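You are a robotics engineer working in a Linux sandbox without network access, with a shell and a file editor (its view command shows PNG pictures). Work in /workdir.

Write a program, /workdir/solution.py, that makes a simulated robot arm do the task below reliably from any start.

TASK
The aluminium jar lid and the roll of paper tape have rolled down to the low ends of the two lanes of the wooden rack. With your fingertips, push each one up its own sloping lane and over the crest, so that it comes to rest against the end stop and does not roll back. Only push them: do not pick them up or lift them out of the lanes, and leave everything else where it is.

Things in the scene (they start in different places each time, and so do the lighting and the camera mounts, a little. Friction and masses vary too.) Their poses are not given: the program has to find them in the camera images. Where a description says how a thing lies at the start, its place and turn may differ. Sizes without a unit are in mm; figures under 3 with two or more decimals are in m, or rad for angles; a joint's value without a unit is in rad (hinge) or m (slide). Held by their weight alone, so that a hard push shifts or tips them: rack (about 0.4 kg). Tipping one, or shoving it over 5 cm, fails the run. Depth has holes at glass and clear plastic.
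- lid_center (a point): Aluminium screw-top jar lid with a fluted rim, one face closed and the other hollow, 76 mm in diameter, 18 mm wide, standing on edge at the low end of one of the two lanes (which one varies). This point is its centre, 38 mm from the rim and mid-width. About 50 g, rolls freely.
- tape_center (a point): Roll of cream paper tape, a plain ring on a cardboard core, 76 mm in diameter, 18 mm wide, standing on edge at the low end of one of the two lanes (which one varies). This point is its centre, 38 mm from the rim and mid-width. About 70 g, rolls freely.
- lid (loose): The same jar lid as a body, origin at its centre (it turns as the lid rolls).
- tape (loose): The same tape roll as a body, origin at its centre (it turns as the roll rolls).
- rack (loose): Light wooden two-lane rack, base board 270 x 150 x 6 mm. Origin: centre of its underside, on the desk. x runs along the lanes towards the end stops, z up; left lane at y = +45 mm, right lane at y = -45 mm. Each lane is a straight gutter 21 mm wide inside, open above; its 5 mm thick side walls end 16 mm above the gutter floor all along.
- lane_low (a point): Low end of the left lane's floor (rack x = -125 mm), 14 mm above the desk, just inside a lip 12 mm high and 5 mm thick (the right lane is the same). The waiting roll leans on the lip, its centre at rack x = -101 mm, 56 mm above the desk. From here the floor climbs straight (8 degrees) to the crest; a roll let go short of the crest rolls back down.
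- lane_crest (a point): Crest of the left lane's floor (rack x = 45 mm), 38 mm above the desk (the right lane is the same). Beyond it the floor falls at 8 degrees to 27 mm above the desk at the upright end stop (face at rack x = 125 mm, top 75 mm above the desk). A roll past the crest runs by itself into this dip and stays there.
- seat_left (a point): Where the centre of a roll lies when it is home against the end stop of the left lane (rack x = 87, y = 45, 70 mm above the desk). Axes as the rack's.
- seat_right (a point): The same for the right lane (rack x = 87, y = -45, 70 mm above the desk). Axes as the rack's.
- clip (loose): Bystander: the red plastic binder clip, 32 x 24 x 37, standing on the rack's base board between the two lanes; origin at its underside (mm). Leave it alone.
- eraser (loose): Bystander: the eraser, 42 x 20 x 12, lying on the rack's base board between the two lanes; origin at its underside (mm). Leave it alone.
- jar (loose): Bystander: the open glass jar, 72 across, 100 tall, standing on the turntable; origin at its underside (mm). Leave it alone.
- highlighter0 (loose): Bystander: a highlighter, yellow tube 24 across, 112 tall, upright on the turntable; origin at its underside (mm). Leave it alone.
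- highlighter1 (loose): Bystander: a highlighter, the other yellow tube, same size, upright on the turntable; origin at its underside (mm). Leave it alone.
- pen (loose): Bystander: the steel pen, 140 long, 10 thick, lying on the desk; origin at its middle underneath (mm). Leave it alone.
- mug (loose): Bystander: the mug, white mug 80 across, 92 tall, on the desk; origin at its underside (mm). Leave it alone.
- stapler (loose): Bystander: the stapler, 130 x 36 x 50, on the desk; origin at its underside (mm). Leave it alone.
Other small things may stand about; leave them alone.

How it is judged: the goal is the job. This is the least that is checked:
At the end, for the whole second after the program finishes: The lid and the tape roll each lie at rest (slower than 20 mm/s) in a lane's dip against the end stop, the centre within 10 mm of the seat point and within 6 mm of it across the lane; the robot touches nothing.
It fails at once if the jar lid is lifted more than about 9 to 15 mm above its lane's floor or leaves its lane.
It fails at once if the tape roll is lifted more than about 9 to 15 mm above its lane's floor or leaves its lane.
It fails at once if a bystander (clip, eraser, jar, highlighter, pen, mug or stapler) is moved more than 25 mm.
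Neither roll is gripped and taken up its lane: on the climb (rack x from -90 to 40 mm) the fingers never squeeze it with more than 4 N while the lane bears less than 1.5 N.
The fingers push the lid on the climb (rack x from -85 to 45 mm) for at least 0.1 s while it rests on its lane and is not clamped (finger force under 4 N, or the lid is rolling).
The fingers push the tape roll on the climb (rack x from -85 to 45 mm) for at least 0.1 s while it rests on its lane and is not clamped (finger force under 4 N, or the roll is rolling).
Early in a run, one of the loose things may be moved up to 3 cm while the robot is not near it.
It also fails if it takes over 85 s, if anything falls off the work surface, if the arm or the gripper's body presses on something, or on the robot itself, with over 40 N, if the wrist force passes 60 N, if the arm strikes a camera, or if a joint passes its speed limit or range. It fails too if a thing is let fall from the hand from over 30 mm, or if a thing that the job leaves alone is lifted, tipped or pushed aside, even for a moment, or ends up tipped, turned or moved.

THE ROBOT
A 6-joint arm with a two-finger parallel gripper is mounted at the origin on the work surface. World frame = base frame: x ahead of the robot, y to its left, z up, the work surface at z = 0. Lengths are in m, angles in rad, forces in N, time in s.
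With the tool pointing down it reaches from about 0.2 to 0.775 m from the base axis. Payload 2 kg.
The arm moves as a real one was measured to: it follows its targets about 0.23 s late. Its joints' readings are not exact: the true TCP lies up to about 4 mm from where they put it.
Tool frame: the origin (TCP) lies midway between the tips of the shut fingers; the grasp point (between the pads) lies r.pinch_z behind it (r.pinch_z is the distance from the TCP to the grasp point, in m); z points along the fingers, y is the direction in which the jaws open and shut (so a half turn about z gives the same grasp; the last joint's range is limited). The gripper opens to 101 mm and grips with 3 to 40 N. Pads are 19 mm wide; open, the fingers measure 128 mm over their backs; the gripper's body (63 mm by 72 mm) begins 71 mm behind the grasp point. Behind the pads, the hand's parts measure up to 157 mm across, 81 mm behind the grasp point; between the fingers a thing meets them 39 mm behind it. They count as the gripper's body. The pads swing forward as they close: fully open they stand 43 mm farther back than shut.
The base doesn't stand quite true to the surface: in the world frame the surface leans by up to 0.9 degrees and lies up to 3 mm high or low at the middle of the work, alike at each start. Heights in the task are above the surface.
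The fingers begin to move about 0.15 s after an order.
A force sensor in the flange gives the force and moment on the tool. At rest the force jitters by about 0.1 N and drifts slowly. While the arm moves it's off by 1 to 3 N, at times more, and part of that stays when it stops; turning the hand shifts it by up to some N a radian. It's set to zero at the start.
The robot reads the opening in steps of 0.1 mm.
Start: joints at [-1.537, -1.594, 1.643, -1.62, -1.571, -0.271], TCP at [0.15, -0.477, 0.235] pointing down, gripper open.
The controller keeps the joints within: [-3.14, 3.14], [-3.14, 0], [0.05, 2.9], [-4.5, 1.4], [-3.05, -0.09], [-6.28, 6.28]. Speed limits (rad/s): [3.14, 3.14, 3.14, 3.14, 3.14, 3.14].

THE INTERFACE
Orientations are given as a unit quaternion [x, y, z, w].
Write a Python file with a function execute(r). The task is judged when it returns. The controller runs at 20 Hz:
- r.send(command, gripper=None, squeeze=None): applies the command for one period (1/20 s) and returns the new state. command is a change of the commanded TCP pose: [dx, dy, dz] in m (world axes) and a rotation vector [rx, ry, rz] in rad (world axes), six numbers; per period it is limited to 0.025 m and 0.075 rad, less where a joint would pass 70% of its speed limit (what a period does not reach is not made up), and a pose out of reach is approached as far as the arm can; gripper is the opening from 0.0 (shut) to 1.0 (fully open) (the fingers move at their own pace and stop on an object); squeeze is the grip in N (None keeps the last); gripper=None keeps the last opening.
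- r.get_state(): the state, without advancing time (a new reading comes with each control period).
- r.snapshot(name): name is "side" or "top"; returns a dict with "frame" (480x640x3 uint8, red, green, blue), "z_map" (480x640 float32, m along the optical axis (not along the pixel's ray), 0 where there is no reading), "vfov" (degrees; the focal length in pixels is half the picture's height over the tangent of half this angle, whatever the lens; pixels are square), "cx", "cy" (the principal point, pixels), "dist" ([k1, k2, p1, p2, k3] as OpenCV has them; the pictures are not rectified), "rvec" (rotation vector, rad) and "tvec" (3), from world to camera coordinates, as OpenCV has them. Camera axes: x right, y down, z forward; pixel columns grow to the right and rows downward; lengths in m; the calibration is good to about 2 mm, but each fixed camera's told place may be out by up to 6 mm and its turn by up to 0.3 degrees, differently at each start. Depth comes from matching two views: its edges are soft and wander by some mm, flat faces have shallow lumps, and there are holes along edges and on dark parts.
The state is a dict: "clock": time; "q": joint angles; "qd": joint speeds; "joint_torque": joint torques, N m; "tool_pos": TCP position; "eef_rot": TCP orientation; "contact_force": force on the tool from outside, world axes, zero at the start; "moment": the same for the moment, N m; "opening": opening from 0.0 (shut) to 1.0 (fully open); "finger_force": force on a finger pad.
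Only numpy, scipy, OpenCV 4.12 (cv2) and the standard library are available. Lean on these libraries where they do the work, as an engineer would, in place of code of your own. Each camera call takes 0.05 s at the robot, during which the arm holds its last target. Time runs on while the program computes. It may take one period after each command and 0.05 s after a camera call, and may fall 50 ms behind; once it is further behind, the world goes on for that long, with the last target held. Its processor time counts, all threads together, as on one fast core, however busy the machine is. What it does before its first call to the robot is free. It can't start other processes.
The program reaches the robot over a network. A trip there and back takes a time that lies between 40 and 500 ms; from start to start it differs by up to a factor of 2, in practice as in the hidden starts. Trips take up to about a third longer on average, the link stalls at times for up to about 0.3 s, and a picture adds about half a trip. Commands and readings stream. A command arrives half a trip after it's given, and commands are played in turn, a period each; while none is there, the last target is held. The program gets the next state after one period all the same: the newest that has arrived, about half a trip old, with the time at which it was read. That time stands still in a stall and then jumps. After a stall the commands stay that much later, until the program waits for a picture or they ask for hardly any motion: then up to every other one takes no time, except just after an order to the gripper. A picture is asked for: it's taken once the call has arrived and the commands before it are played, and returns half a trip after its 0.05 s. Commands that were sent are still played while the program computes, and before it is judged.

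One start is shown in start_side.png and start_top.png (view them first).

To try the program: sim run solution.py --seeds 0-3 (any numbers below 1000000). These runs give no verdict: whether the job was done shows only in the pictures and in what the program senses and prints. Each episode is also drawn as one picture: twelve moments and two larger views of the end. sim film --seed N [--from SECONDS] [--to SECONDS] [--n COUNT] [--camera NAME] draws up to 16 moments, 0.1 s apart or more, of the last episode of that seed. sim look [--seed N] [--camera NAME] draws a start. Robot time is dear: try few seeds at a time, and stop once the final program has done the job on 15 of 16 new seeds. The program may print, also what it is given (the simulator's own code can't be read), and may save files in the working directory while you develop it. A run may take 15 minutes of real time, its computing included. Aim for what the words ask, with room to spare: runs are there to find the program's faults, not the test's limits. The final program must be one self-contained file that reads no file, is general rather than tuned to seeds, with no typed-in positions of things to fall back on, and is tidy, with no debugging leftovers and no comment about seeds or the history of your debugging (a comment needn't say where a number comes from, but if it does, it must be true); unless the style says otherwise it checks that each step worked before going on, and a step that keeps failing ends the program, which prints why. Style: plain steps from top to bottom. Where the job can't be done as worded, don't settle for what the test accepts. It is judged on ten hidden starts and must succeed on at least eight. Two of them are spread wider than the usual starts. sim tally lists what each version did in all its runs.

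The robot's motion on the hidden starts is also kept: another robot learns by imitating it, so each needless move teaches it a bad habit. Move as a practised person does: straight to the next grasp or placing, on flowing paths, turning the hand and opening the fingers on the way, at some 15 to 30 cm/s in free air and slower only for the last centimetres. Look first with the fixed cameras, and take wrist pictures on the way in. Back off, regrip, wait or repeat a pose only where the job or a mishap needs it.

View /workdir/start_side.png

View /workdir/start_top.png

```bash
cd /workdir; ls -la; sim --help; sim run --help; sim look --help; sim film --help; python3 -c "import matplotlib; print('mpl')"; nproc
```

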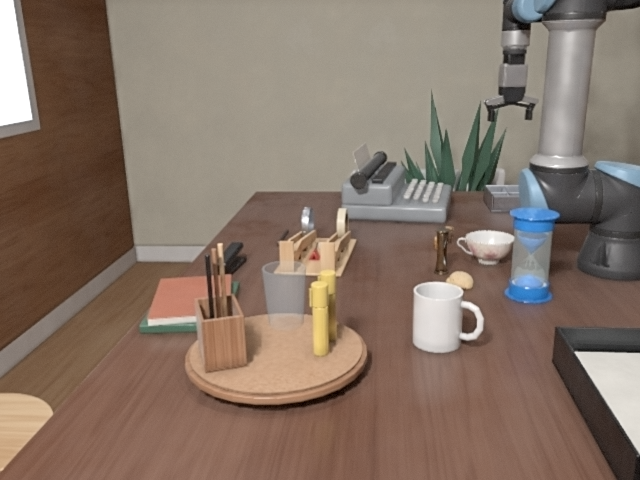

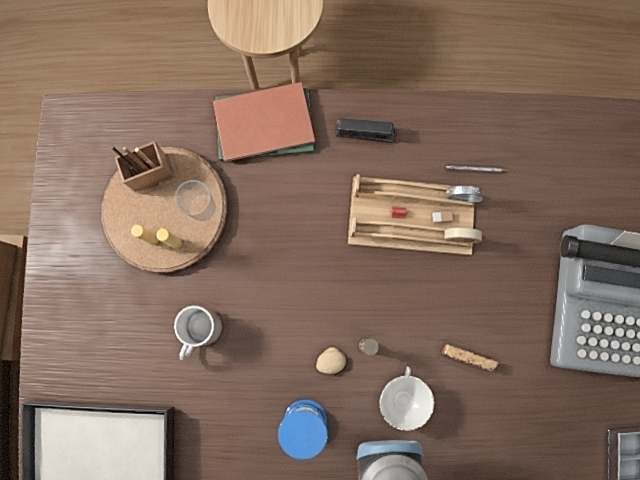

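```text
total 804
drwxr-xr-x  3 agent agent   4096 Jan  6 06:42 .
drwxr-xr-x 23 root  root    4096 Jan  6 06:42 ..
drwxr-xr-x  2 agent agent   4096 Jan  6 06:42 pics
-rw-r--r--  1 agent agent 376433 Jan  1  1970 start_side.png
-rw-r--r--  1 agent agent 430191 Jan  1  1970 start_top.png
usage: sim [-h] {run,look,film,tally} ...

positional arguments:
  {run,look,film,tally}

options:
  -h, --help            show this help message and exit
usage: sim run [-h] [--seeds SEEDS] [--film] program

positional arguments:
  program

options:
  -h, --help     show this help message and exit
  --seeds SEEDS
  --film
usage: sim look [-h] [--seed SEED] [--camera CAMERA]

options:
  -h, --help       show this help message and exit
  --seed SEED
  --camera CAMERA
usage: sim film [-h] [--seed SEED] [--from START] [--to STOP] [--n N]
                [--camera CAMERA]

options:
  -h, --help       show this help message and exit
  --seed SEED
  --from START
  --to STOP
  --n N
  --camera CAMERA
4
Traceback (most recent call last):
  File "<string>", line 1, in <module>
    import matplotlib; print('mpl')
    ^^^^^^^^^^^^^^^^^
ModuleNotFoundError: No module named 'matplotlib'
```

```bash
cd /workdir; mkdir -p d; cat > grab.py <<'E'
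import numpy as np, pickle, os
def execute(r):
    s=r.get_state(); print(s, r.pinch_z, [a for a in dir(r) if not a.startswith('_')])
    out={'state':s}
    for n in ('top','side'):
        out[n]=r.snapshot(n); print(r.get_state()['clock'])
    out['top2']=r.snapshot('top')
    print({k:v for k,v in out['top'].items() if k not in('frame','z_map')})
    print({k:v for k,v in out['side'].items() if k not in('frame','z_map')})
    k=len(os.listdir('/workdir/d'))
    pickle.dump(out,open('/workdir/d/g%d_%d.pkl'%(k,int(out['top']['frame'].sum())%1000),'wb'))
E
sim run grab.py --seeds 0-5; ls d pics
```

```text
seed 0: ran (2.39 s)
  peaks (forces smoothed over 0.04 s; joint_speed as a share of its limit): {'wrist_N': 0.01, 'joint_speed': 0.0}
  printed:
    {'clock': 0.0, 'q': array([-1.537296, -1.5939  ,  1.6434  , -1.6203  , -1.5708  , -0.271308]), 'qd': array([ 0.0009588 , -0.00048106, -0.00103799, -0.00153554, -0.00067639,
           -0.00022797]), 'joint_torque': array([-1.16349048e-02, -2.07337457e+01, -2.25219112e+01, -2.45966228e+00,
           -9.39557535e-04,  1.90705849e-02]), 'tool_pos': array([ 0.15005778, -0.47694445,  0.23499387]), 'eef_rot': array([ 8.06259990e-01, -5.91561348e-01, -3.08107461e-07,  2.57900905e-06]), 'contact_force': array([0., 0., 0.]), 'moment': array([-5.97932999e-05, -8.41310832e-04,  5.08917672e-04]), 'finger_force': 0.0, 'opening': 1.0003174603174603} 0.015 ['Unreachable', 'get_state', 'pinch_z', 'send', 'snapshot']
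    0.25
    0.5917
    {'vfov': 45.641371658856706, 'cx': 321.2060237567409, 'cy': 239.79723655888222, 'dist': array([-0.16633379,  0.        ,  0.        ,  0.        ,  0.        ]), 'rvec': array([ 2.08363482, -2.14099709,  0.20208841]), 'tvec': array([0.12190376, 0.611333  , 1.09074659])}
    {'vfov': 41.95218522514697, 'cx': 325.23126944482584, 'cy': 241.88097676721407, 'dist': array([0.02599245, 0.        , 0.        , 0.        , 0.        ]), 'rvec': array([ 0.15850808, -2.4915257 ,  1.82900958]), 'tvec': array([0.62131416, 0.06664292, 1.35575946])}
seed 1: ran (2.23 s)
  peaks (forces smoothed over 0.04 s; joint_speed as a share of its limit): {'wrist_N': 0.01, 'joint_speed': 0.0}
  printed:
    {'clock': 0.0, 'q': array([-1.537296, -1.5939  ,  1.6434  , -1.6203  , -1.5708  , -0.271296]), 'qd': array([-0.00036228,  0.00045021, -0.00075623, -0.00081996,  0.00299977,
            0.00143893]), 'joint_torque': array([-1.29740472e-03, -2.07962565e+01, -2.24983174e+01, -2.45258285e+00,
            5.17380422e-02,  4.43946329e-02]), 'tool_pos': array([ 0.15005778, -0.47694445,  0.23499387]), 'eef_rot': array([ 8.06256441e-01, -5.91566186e-01, -3.08091987e-07,  2.57901089e-06]), 'contact_force': array([0., 0., 0.]), 'moment': array([0.00975127, 0.00650047, 0.00367439]), 'finger_force': 0.0, 'opening': 1.0003174603174603} 0.015 ['Unreachable', 'get_state', 'pinch_z', 'send', 'snapshot']
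    0.225
    0.5083
    {'vfov': 45.641371658856706, 'cx': 321.2060237567409, 'cy': 239.79723655888222, 'dist': array([-0.16633379,  0.        ,  0.        ,  0.        ,  0.        ]), 'rvec': array([ 2.06039508, -2.15003282,  0.2039555 ]), 'tvec': array([0.14611703, 0.60480982, 1.10963154])}
    {'vfov': 41.95218522514697, 'cx': 325.23126944482584, 'cy': 241.88097676721407, 'dist': array([0.02599245, 0.        , 0.        , 0.        , 0.        ]), 'rvec': array([ 0.10064949, -2.48453352,  1.80499354]), 'tvec': array([0.61956997, 0.03851664, 1.37639448])}
seed 2: ran (2.2 s)
  peaks (forces smoothed over 0.04 s; joint_speed as a share of its limit): {'wrist_N': 0.01, 'joint_speed': 0.0}
  printed:
    {'clock': 0.0, 'q': array([-1.537296, -1.5939  ,  1.6434  , -1.6203  , -1.5708  , -0.271296]), 'qd': array([-6.00513024e-04, -7.42543293e-04,  2.08997285e-03, -5.11744082e-05,
            2.07409565e-03, -1.63269421e-03]), 'joint_torque': array([-1.14636533e-02, -2.08382770e+01, -2.25237741e+01, -2.46061260e+00,
            3.38598008e-03, -3.43362217e-02]), 'tool_pos': array([ 0.15005778, -0.47694445,  0.23499387]), 'eef_rot': array([ 8.06256441e-01, -5.91566186e-01, -3.08091987e-07,  2.57901089e-06]), 'contact_force': array([0., 0., 0.]), 'moment': array([-0.00014969,  0.00141665,  0.00106828]), 'finger_force': 0.0, 'opening': 1.0003174603174603} 0.015 ['Unreachable', 'get_state', 'pinch_z', 'send', 'snapshot']
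    0.2083
    0.5
    {'vfov': 45.641371658856706, 'cx': 321.2060237567409, 'cy': 239.79723655888222, 'dist': array([-0.16633379,  0.        ,  0.        ,  0.        ,  0.        ]), 'rvec': array([ 1.99853309, -2.22768263,  0.22098788]), 'tvec': array([0.17351383, 0.60276175, 1.11833812])}
    {'vfov': 41.95218522514697, 'cx': 325.23126944482584, 'cy': 241.88097676721407, 'dist': array([0.02599245, 0.        , 0.        , 0.        , 0.        ]), 'rvec': array([ 0.15373229, -2.49902933,  1.79335163]), 'tvec': array([0.63492871, 0.05965779, 1.37866804])}
seed 3: ran (2.45 s)
  peaks (forces smoothed over 0.04 s; joint_speed as a share of its limit): {'wrist_N': 0.01, 'joint_speed': 0.0}
  printed:
    {'clock': 0.0, 'q': array([-1.537296, -1.5939  ,  1.6434  , -1.6203  , -1.5708  , -0.271296]), 'qd': array([-0.00091513,  0.00106795,  0.00108419,  0.00032911,  0.00053913,
           -0.00118407]), 'joint_torque': array([-5.13621970e-02, -2.09088755e+01, -2.25345136e+01, -2.40713109e+00,
            2.58811341e-02, -6.83382154e-03]), 'tool_pos': array([ 0.15005778, -0.47694445,  0.23499387]), 'eef_rot': array([ 8.06256441e-01, -5.91566186e-01, -3.08091987e-07,  2.57901089e-06]), 'contact_force': array([0., 0., 0.]), 'moment': array([-0.00767663,  0.00120237,  0.00585209]), 'finger_force': 0.0, 'opening': 1.0003174603174603} 0.015 ['Unreachable', 'get_state', 'pinch_z', 'send', 'snapshot']
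    0.2667
    0.675
    {'vfov': 45.641371658856706, 'cx': 321.2060237567409, 'cy': 239.79723655888222, 'dist': array([-0.16633379,  0.        ,  0.        ,  0.        ,  0.        ]), 'rvec': array([ 2.14587552, -2.09990144,  0.16523691]), 'tvec': array([0.11874079, 0.59907187, 1.13089768])}
    {'vfov': 41.95218522514697, 'cx': 325.23126944482584, 'cy': 241.88097676721407, 'dist': array([0.02599245, 0.        , 0.        , 0.        , 0.        ]), 'rvec': array([ 0.1443069 , -2.46592899,  1.85286339]), 'tvec': array([0.60395652, 0.08467573, 1.37921916])}
seed 4: ran (2.43 s)
  peaks (forces smoothed over 0.04 s; joint_speed as a share of its limit): {'wrist_N': 0.01, 'joint_speed': 0.0}
  printed:
    {'clock': 0.0, 'q': array([-1.537296, -1.5939  ,  1.6434  , -1.6203  , -1.5708  , -0.271296]), 'qd': array([-2.05299250e-04,  5.65824020e-04,  3.31741057e-04, -1.59318563e-03,
            3.47917461e-05,  2.26455424e-04]), 'joint_torque': array([-1.97771986e-02, -2.08752641e+01, -2.25347271e+01, -2.44170832e+00,
           -3.92462629e-02, -2.60839300e-02]), 'tool_pos': array([ 0.15005778, -0.47694445,  0.23499387]), 'eef_rot': array([ 8.06256441e-01, -5.91566186e-01, -3.08091987e-07,  2.57901089e-06]), 'contact_force': array([0., 0., 0.]), 'moment': array([ 0.00136178, -0.00254697,  0.01191858]), 'finger_force': 0.0, 'opening': 1.0003174603174603} 0.015 ['Unreachable', 'get_state', 'pinch_z', 'send', 'snapshot']
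    0.2583
    0.6333
    {'vfov': 45.641371658856706, 'cx': 321.2060237567409, 'cy': 239.79723655888222, 'dist': array([-0.16633379,  0.        ,  0.        ,  0.        ,  0.        ]), 'rvec': array([ 2.19508659, -2.00908261,  0.20483848]), 'tvec': array([0.06965382, 0.62156736, 1.11052231])}
    {'vfov': 41.95218522514697, 'cx': 325.23126944482584, 'cy': 241.88097676721407, 'dist': array([0.02599245, 0.        , 0.        , 0.        , 0.        ]), 'rvec': array([ 0.10519366, -2.51786986,  1.81527144]), 'tvec': array([0.59694997, 0.06205604, 1.36964718])}
seed 5: ran (2.63 s)
  peaks (forces smoothed over 0.04 s; joint_speed as a share of its limit): {'wrist_N': 0.01, 'joint_speed': 0.0}
  printed:
    {'clock': 0.0, 'q': array([-1.537296, -1.5939  ,  1.6434  , -1.6203  , -1.5708  , -0.271308]), 'qd': array([ 5.22602194e-04,  2.12962818e-03, -5.62414827e-05, -2.44553756e-03,
            1.50531480e-03, -2.58011109e-04]), 'joint_torque': array([-1.50619085e-02, -2.09626340e+01, -2.25824745e+01, -2.41973662e+00,
           -5.20407555e-02,  2.21959346e-02]), 'tool_pos': array([ 0.15005778, -0.47694445,  0.23499387]), 'eef_rot': array([ 8.06259990e-01, -5.91561348e-01, -3.08107461e-07,  2.57900905e-06]), 'contact_force': array([0., 0., 0.]), 'moment': array([-0.01147033, -0.00403424, -0.00097858]), 'finger_force': 0.0, 'opening': 1.0003174603174603} 0.015 ['Unreachable', 'get_state', 'pinch_z', 'send', 'snapshot']
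    0.4667
    0.85
    {'vfov': 45.641371658856706, 'cx': 321.2060237567409, 'cy': 239.79723655888222, 'dist': array([-0.16633379,  0.        ,  0.        ,  0.        ,  0.        ]), 'rvec': array([ 1.99719344, -2.23246184,  0.20725833]), 'tvec': array([0.1753334 , 0.58948491, 1.10854372])}
    {'vfov': 41.95218522514697, 'cx': 325.23126944482584, 'cy': 241.88097676721407, 'dist': array([0.02599245, 0.        , 0.        , 0.        , 0.        ]), 'rvec': array([ 0.1051807 , -2.46531869,  1.81568199]), 'tvec': array([0.6150734 , 0.06136893, 1.37027372])}
6 run
d:
g0_463.pkl
g1_171.pkl
g2_749.pkl
g3_574.pkl
g4_750.pkl
g5_883.pkl

pics:
```

```bash
cd /workdir; cat > v.py <<'E'
import pickle,glob,cv2,numpy as np
from scipy.spatial.transform import Rotation as Rot
def load(): return [pickle.load(open(f,'rb')) for f in sorted(glob.glob('d/g*.pkl'),key=lambda s:int(s[3:].split('_')[0]))]
def cam(s):
    f=240/np.tan(np.radians(s['vfov'])/2)
    return np.array([[f,0,s['cx']],[0,f,s['cy']],[0,0,1]])
def cloud(s):
    u,v=np.meshgrid(np.arange(640.),np.arange(480.))
    n=cv2.undistortPointsIter(np.stack([u,v],-1).reshape(-1,1,2),cam(s),s['dist'],None,None,(3,20,1e-6)).reshape(480,640,2)
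    z=s['z_map'][...,None]
    P=np.concatenate([n*z,z],-1)
    R=Rot.from_rotvec(s['rvec']).as_matrix()
    return (P-s['tvec'])@R
if __name__=='__main__':
    D=load()
    cv2.imwrite('a.png',np.vstack([np.hstack([d['top']['frame'] for d in D[i:i+3]]) for i in (0,3)])[...,::-1])
    cv2.imwrite('b.png',np.vstack([np.hstack([d['side']['frame'] for d in D[i:i+3]]) for i in (0,3)])[...,::-1])
    H=[]
    for d in D:
        for n in('top','side'):
            s=d[n];print(-Rot.from_rotvec(s['rvec']).as_matrix().T@s['tvec'])
        h=cloud(d['top'])[...,2]
        im=cv2.applyColorMap(np.clip((h+.01)/.12*255,0,255).astype('u1'),cv2.COLORMAP_TURBO); im[d['top']['z_map']==0]=0
        H.append(im)
    cv2.imwrite('c.png',np.vstack([np.hstack(H[i:i+3]) for i in (0,3)]))
E
python3 v.py
```

View /workdir/a.png

View /workdir/b.png

View /workdir/c.png

```text
[0.36845523 0.10861821 1.21279433]
[0.48764509 1.34891601 0.47163556]
[0.38585193 0.09824406 1.19154651]
[0.48800352 1.33472297 0.45708142]
[0.37991233 0.12552325 1.21820338]
[0.48403112 1.35264295 0.49344709]
[0.39294617 0.10871752 1.21888878]
[0.4675544  1.35856925 0.45810636]
[0.37836248 0.12054486 1.2039162 ]
[0.4706985  1.34555368 0.477137  ]
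[0.36952849 0.09548413 1.21605466]
[0.50335258 1.32163807 0.48584217]
```

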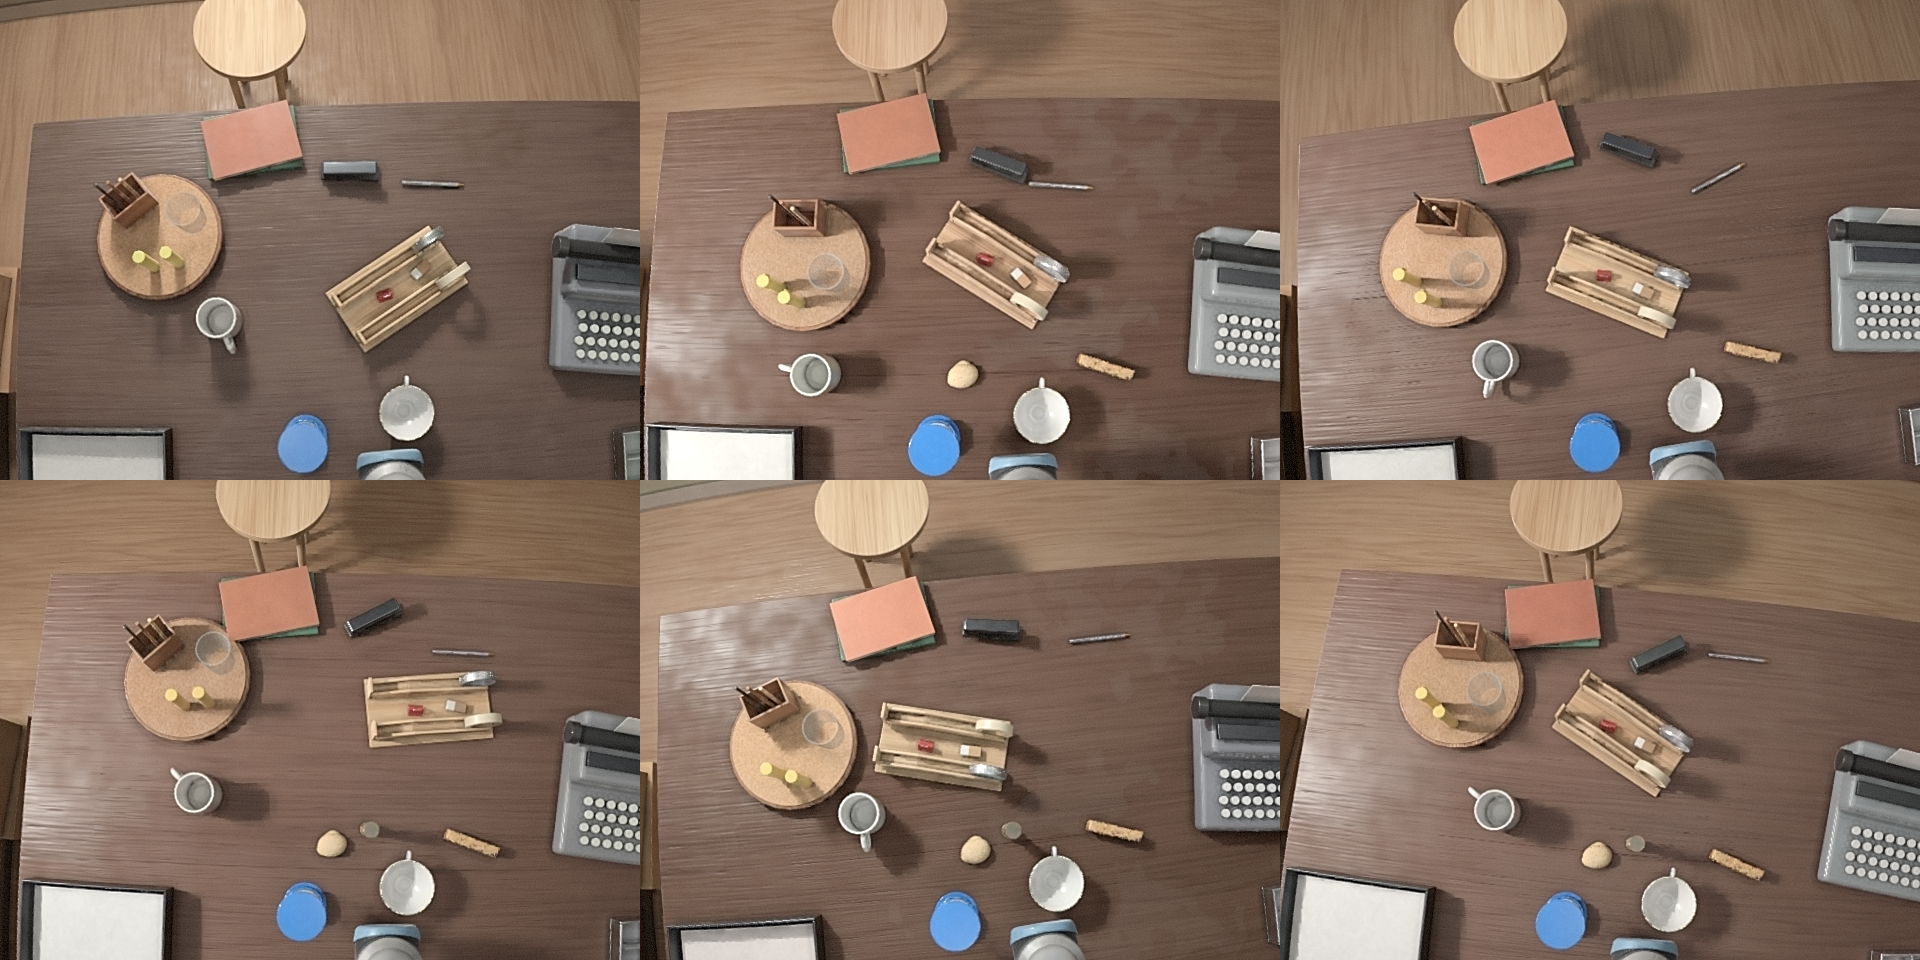

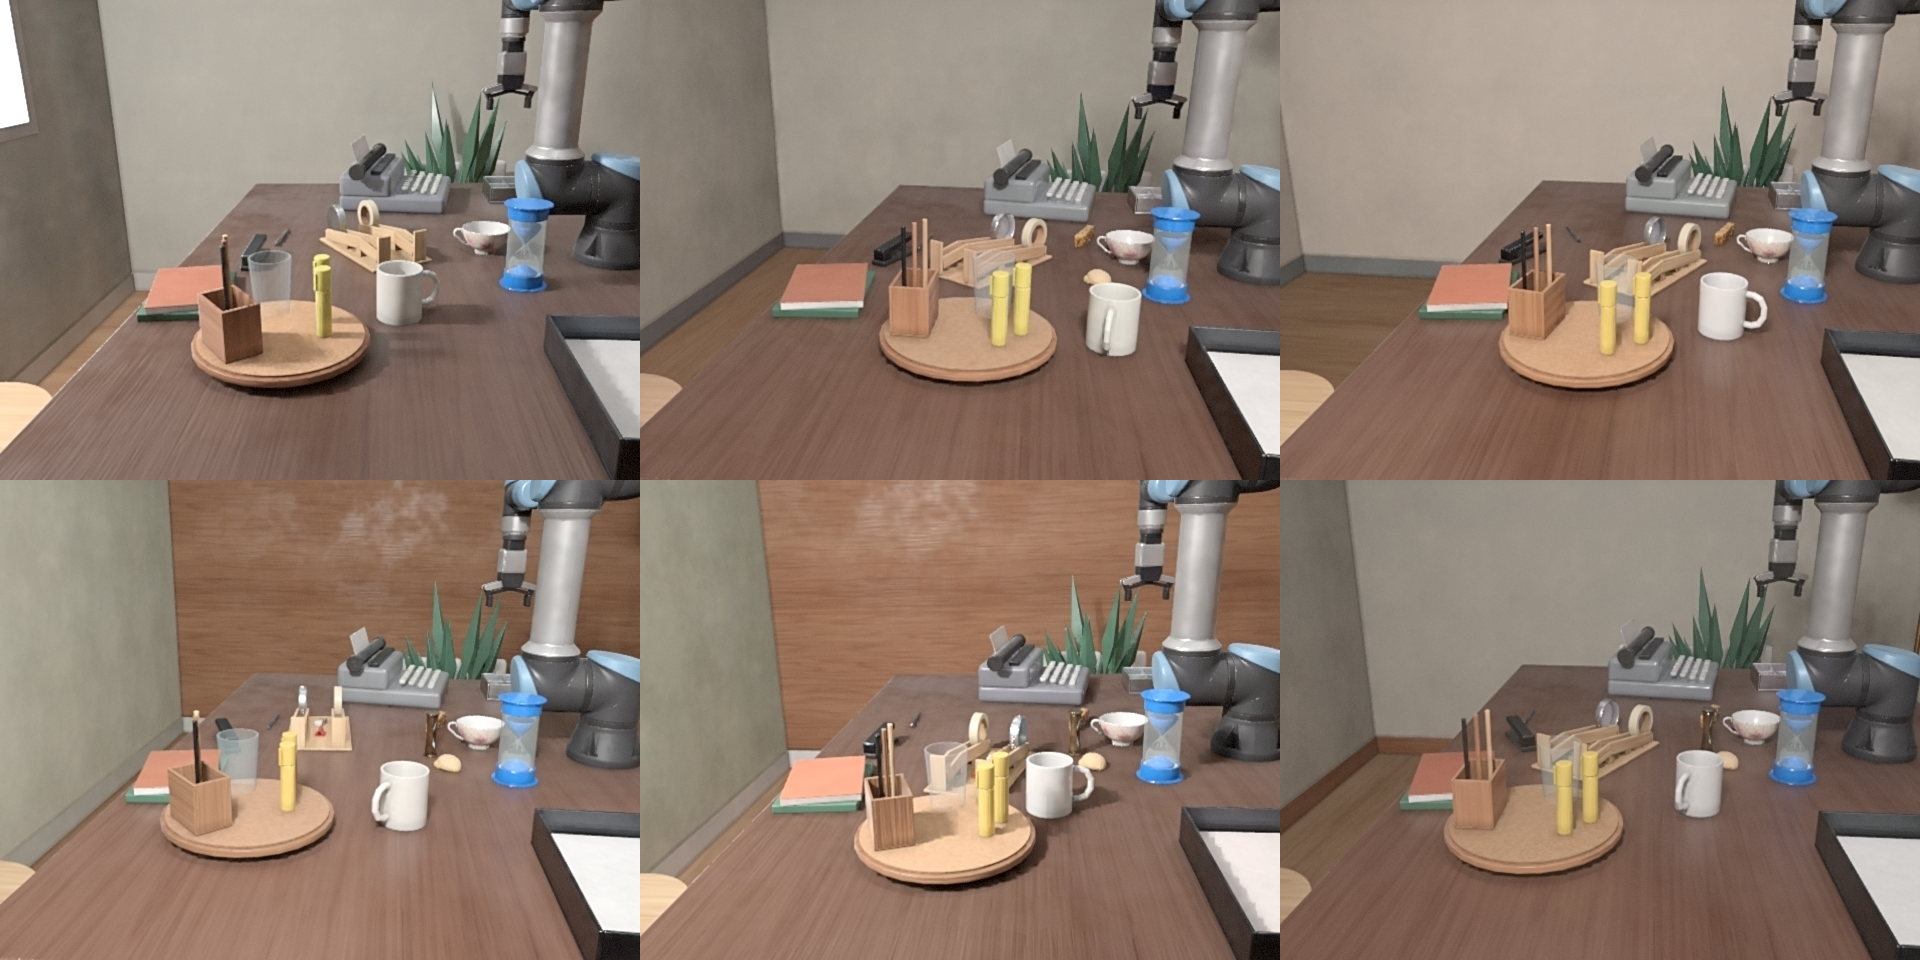

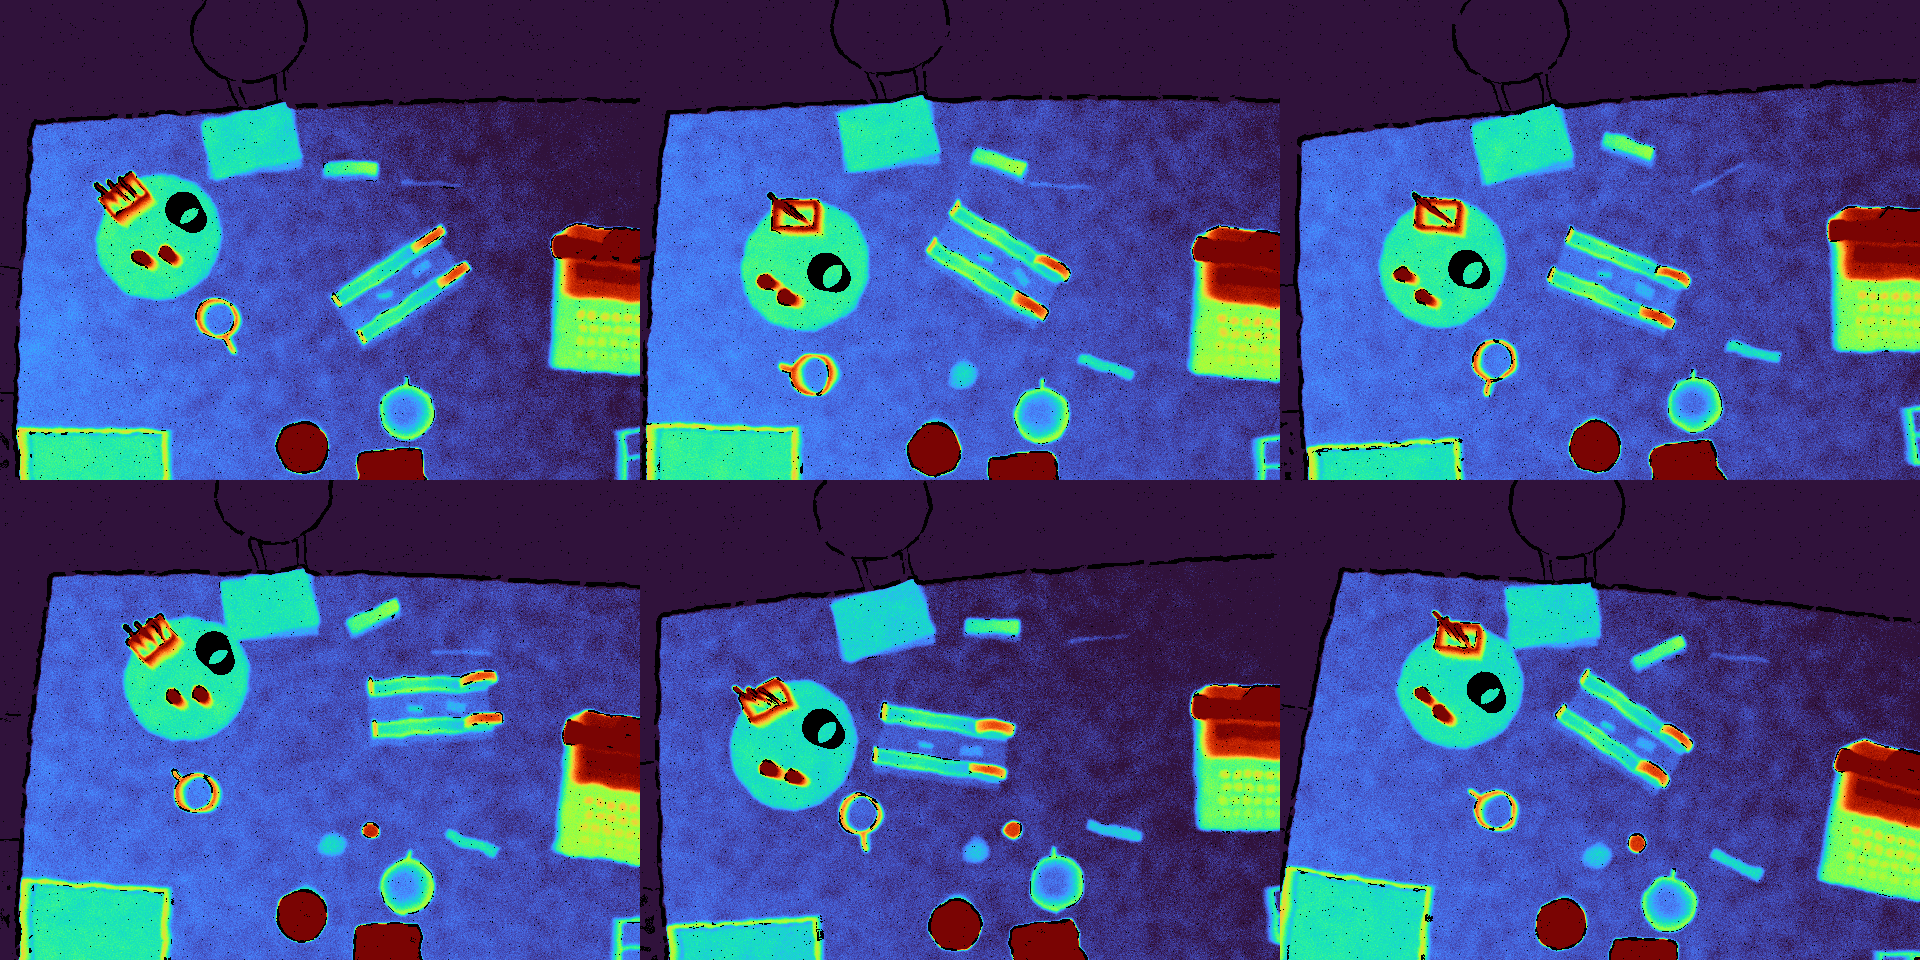

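```bash
cd /workdir; cat > p.py <<'E'
from v import *
import time
from scipy.optimize import least_squares
from scipy.ndimage import map_coordinates
def desk(P,ok):
    Q=P[::4,::4][ok[::4,::4]]
    Q=Q[(np.hypot(Q[:,0],Q[:,1])>.2)&(np.hypot(Q[:,0],Q[:,1])<.775)&(abs(Q[:,2])<.025)]
    A=np.c_[Q[:,:2],np.ones(len(Q))];k=np.ones(len(Q),bool)
    for t in(.012,.006,.004,.003,.003):
        c=np.linalg.lstsq(A[k],Q[k,2],rcond=None)[0];k=abs(A@c-Q[:,2])<t
    return c,(A@c-Q[:,2])[k].std()
if __name__=='__main__':
  for d in load():
    for n in('top','top2','side'):
        P=cloud(d[n]);c,s=desk(P,d[n]['z_map']>0);print(n,np.degrees(c[:2]).round(2),'z@mid %.1f'%(1e3*c@[.5,0,1]),'%.1f'%(s*1e3),end=' | ')
    print()
  d=load()[3]
  a=d['top']['frame'][170:290,340:520];h=cloud(d['top'])[170:290,340:520,2]
  im=cv2.applyColorMap(np.clip((h+.01)/.12*255,0,255).astype('u1'),cv2.COLORMAP_TURBO)
  cv2.imwrite('a.png',np.vstack([cv2.resize(x,None,fx=5,fy=5,interpolation=cv2.INTER_CUBIC) for x in(a[...,::-1],im)]))
  cv2.imwrite('b.png',cv2.resize(d['side']['frame'][0:140,440:580,::-1],None,fx=6,fy=6,interpolation=cv2.INTER_CUBIC))
E
python3 p.py
```

View /workdir/a.png

View /workdir/b.png

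```text
top [-0.33  0.84] z@mid -1.9 1.6 | top2 [-0.34  0.82] z@mid -1.9 1.6 | side [-0.37  0.42] z@mid -0.4 1.3 | 
top [-0.32  0.62] z@mid 1.1 1.6 | top2 [-0.3   0.63] z@mid 1.2 1.6 | side [-0.45  0.58] z@mid -4.4 1.3 | 
top [-0.15  0.55] z@mid -0.5 1.6 | top2 [-0.12  0.56] z@mid -0.5 1.6 | side [-0.03  0.56] z@mid -5.0 1.4 | 
top [-0.32  0.37] z@mid 0.9 1.6 | top2 [-0.34  0.37] z@mid 0.8 1.6 | side [-0.24  0.16] z@mid 7.2 1.4 | 
top [-0.33  0.55] z@mid -5.3 1.6 | top2 [-0.28  0.57] z@mid -5.2 1.6 | side [-0.17  0.6 ] z@mid -1.0 1.4 | 
top [-0.38  0.53] z@mid -2.2 1.6 | top2 [-0.41  0.53] z@mid -2.3 1.6 | side [-0.32  0.61] z@mid -5.9 1.4 |
```

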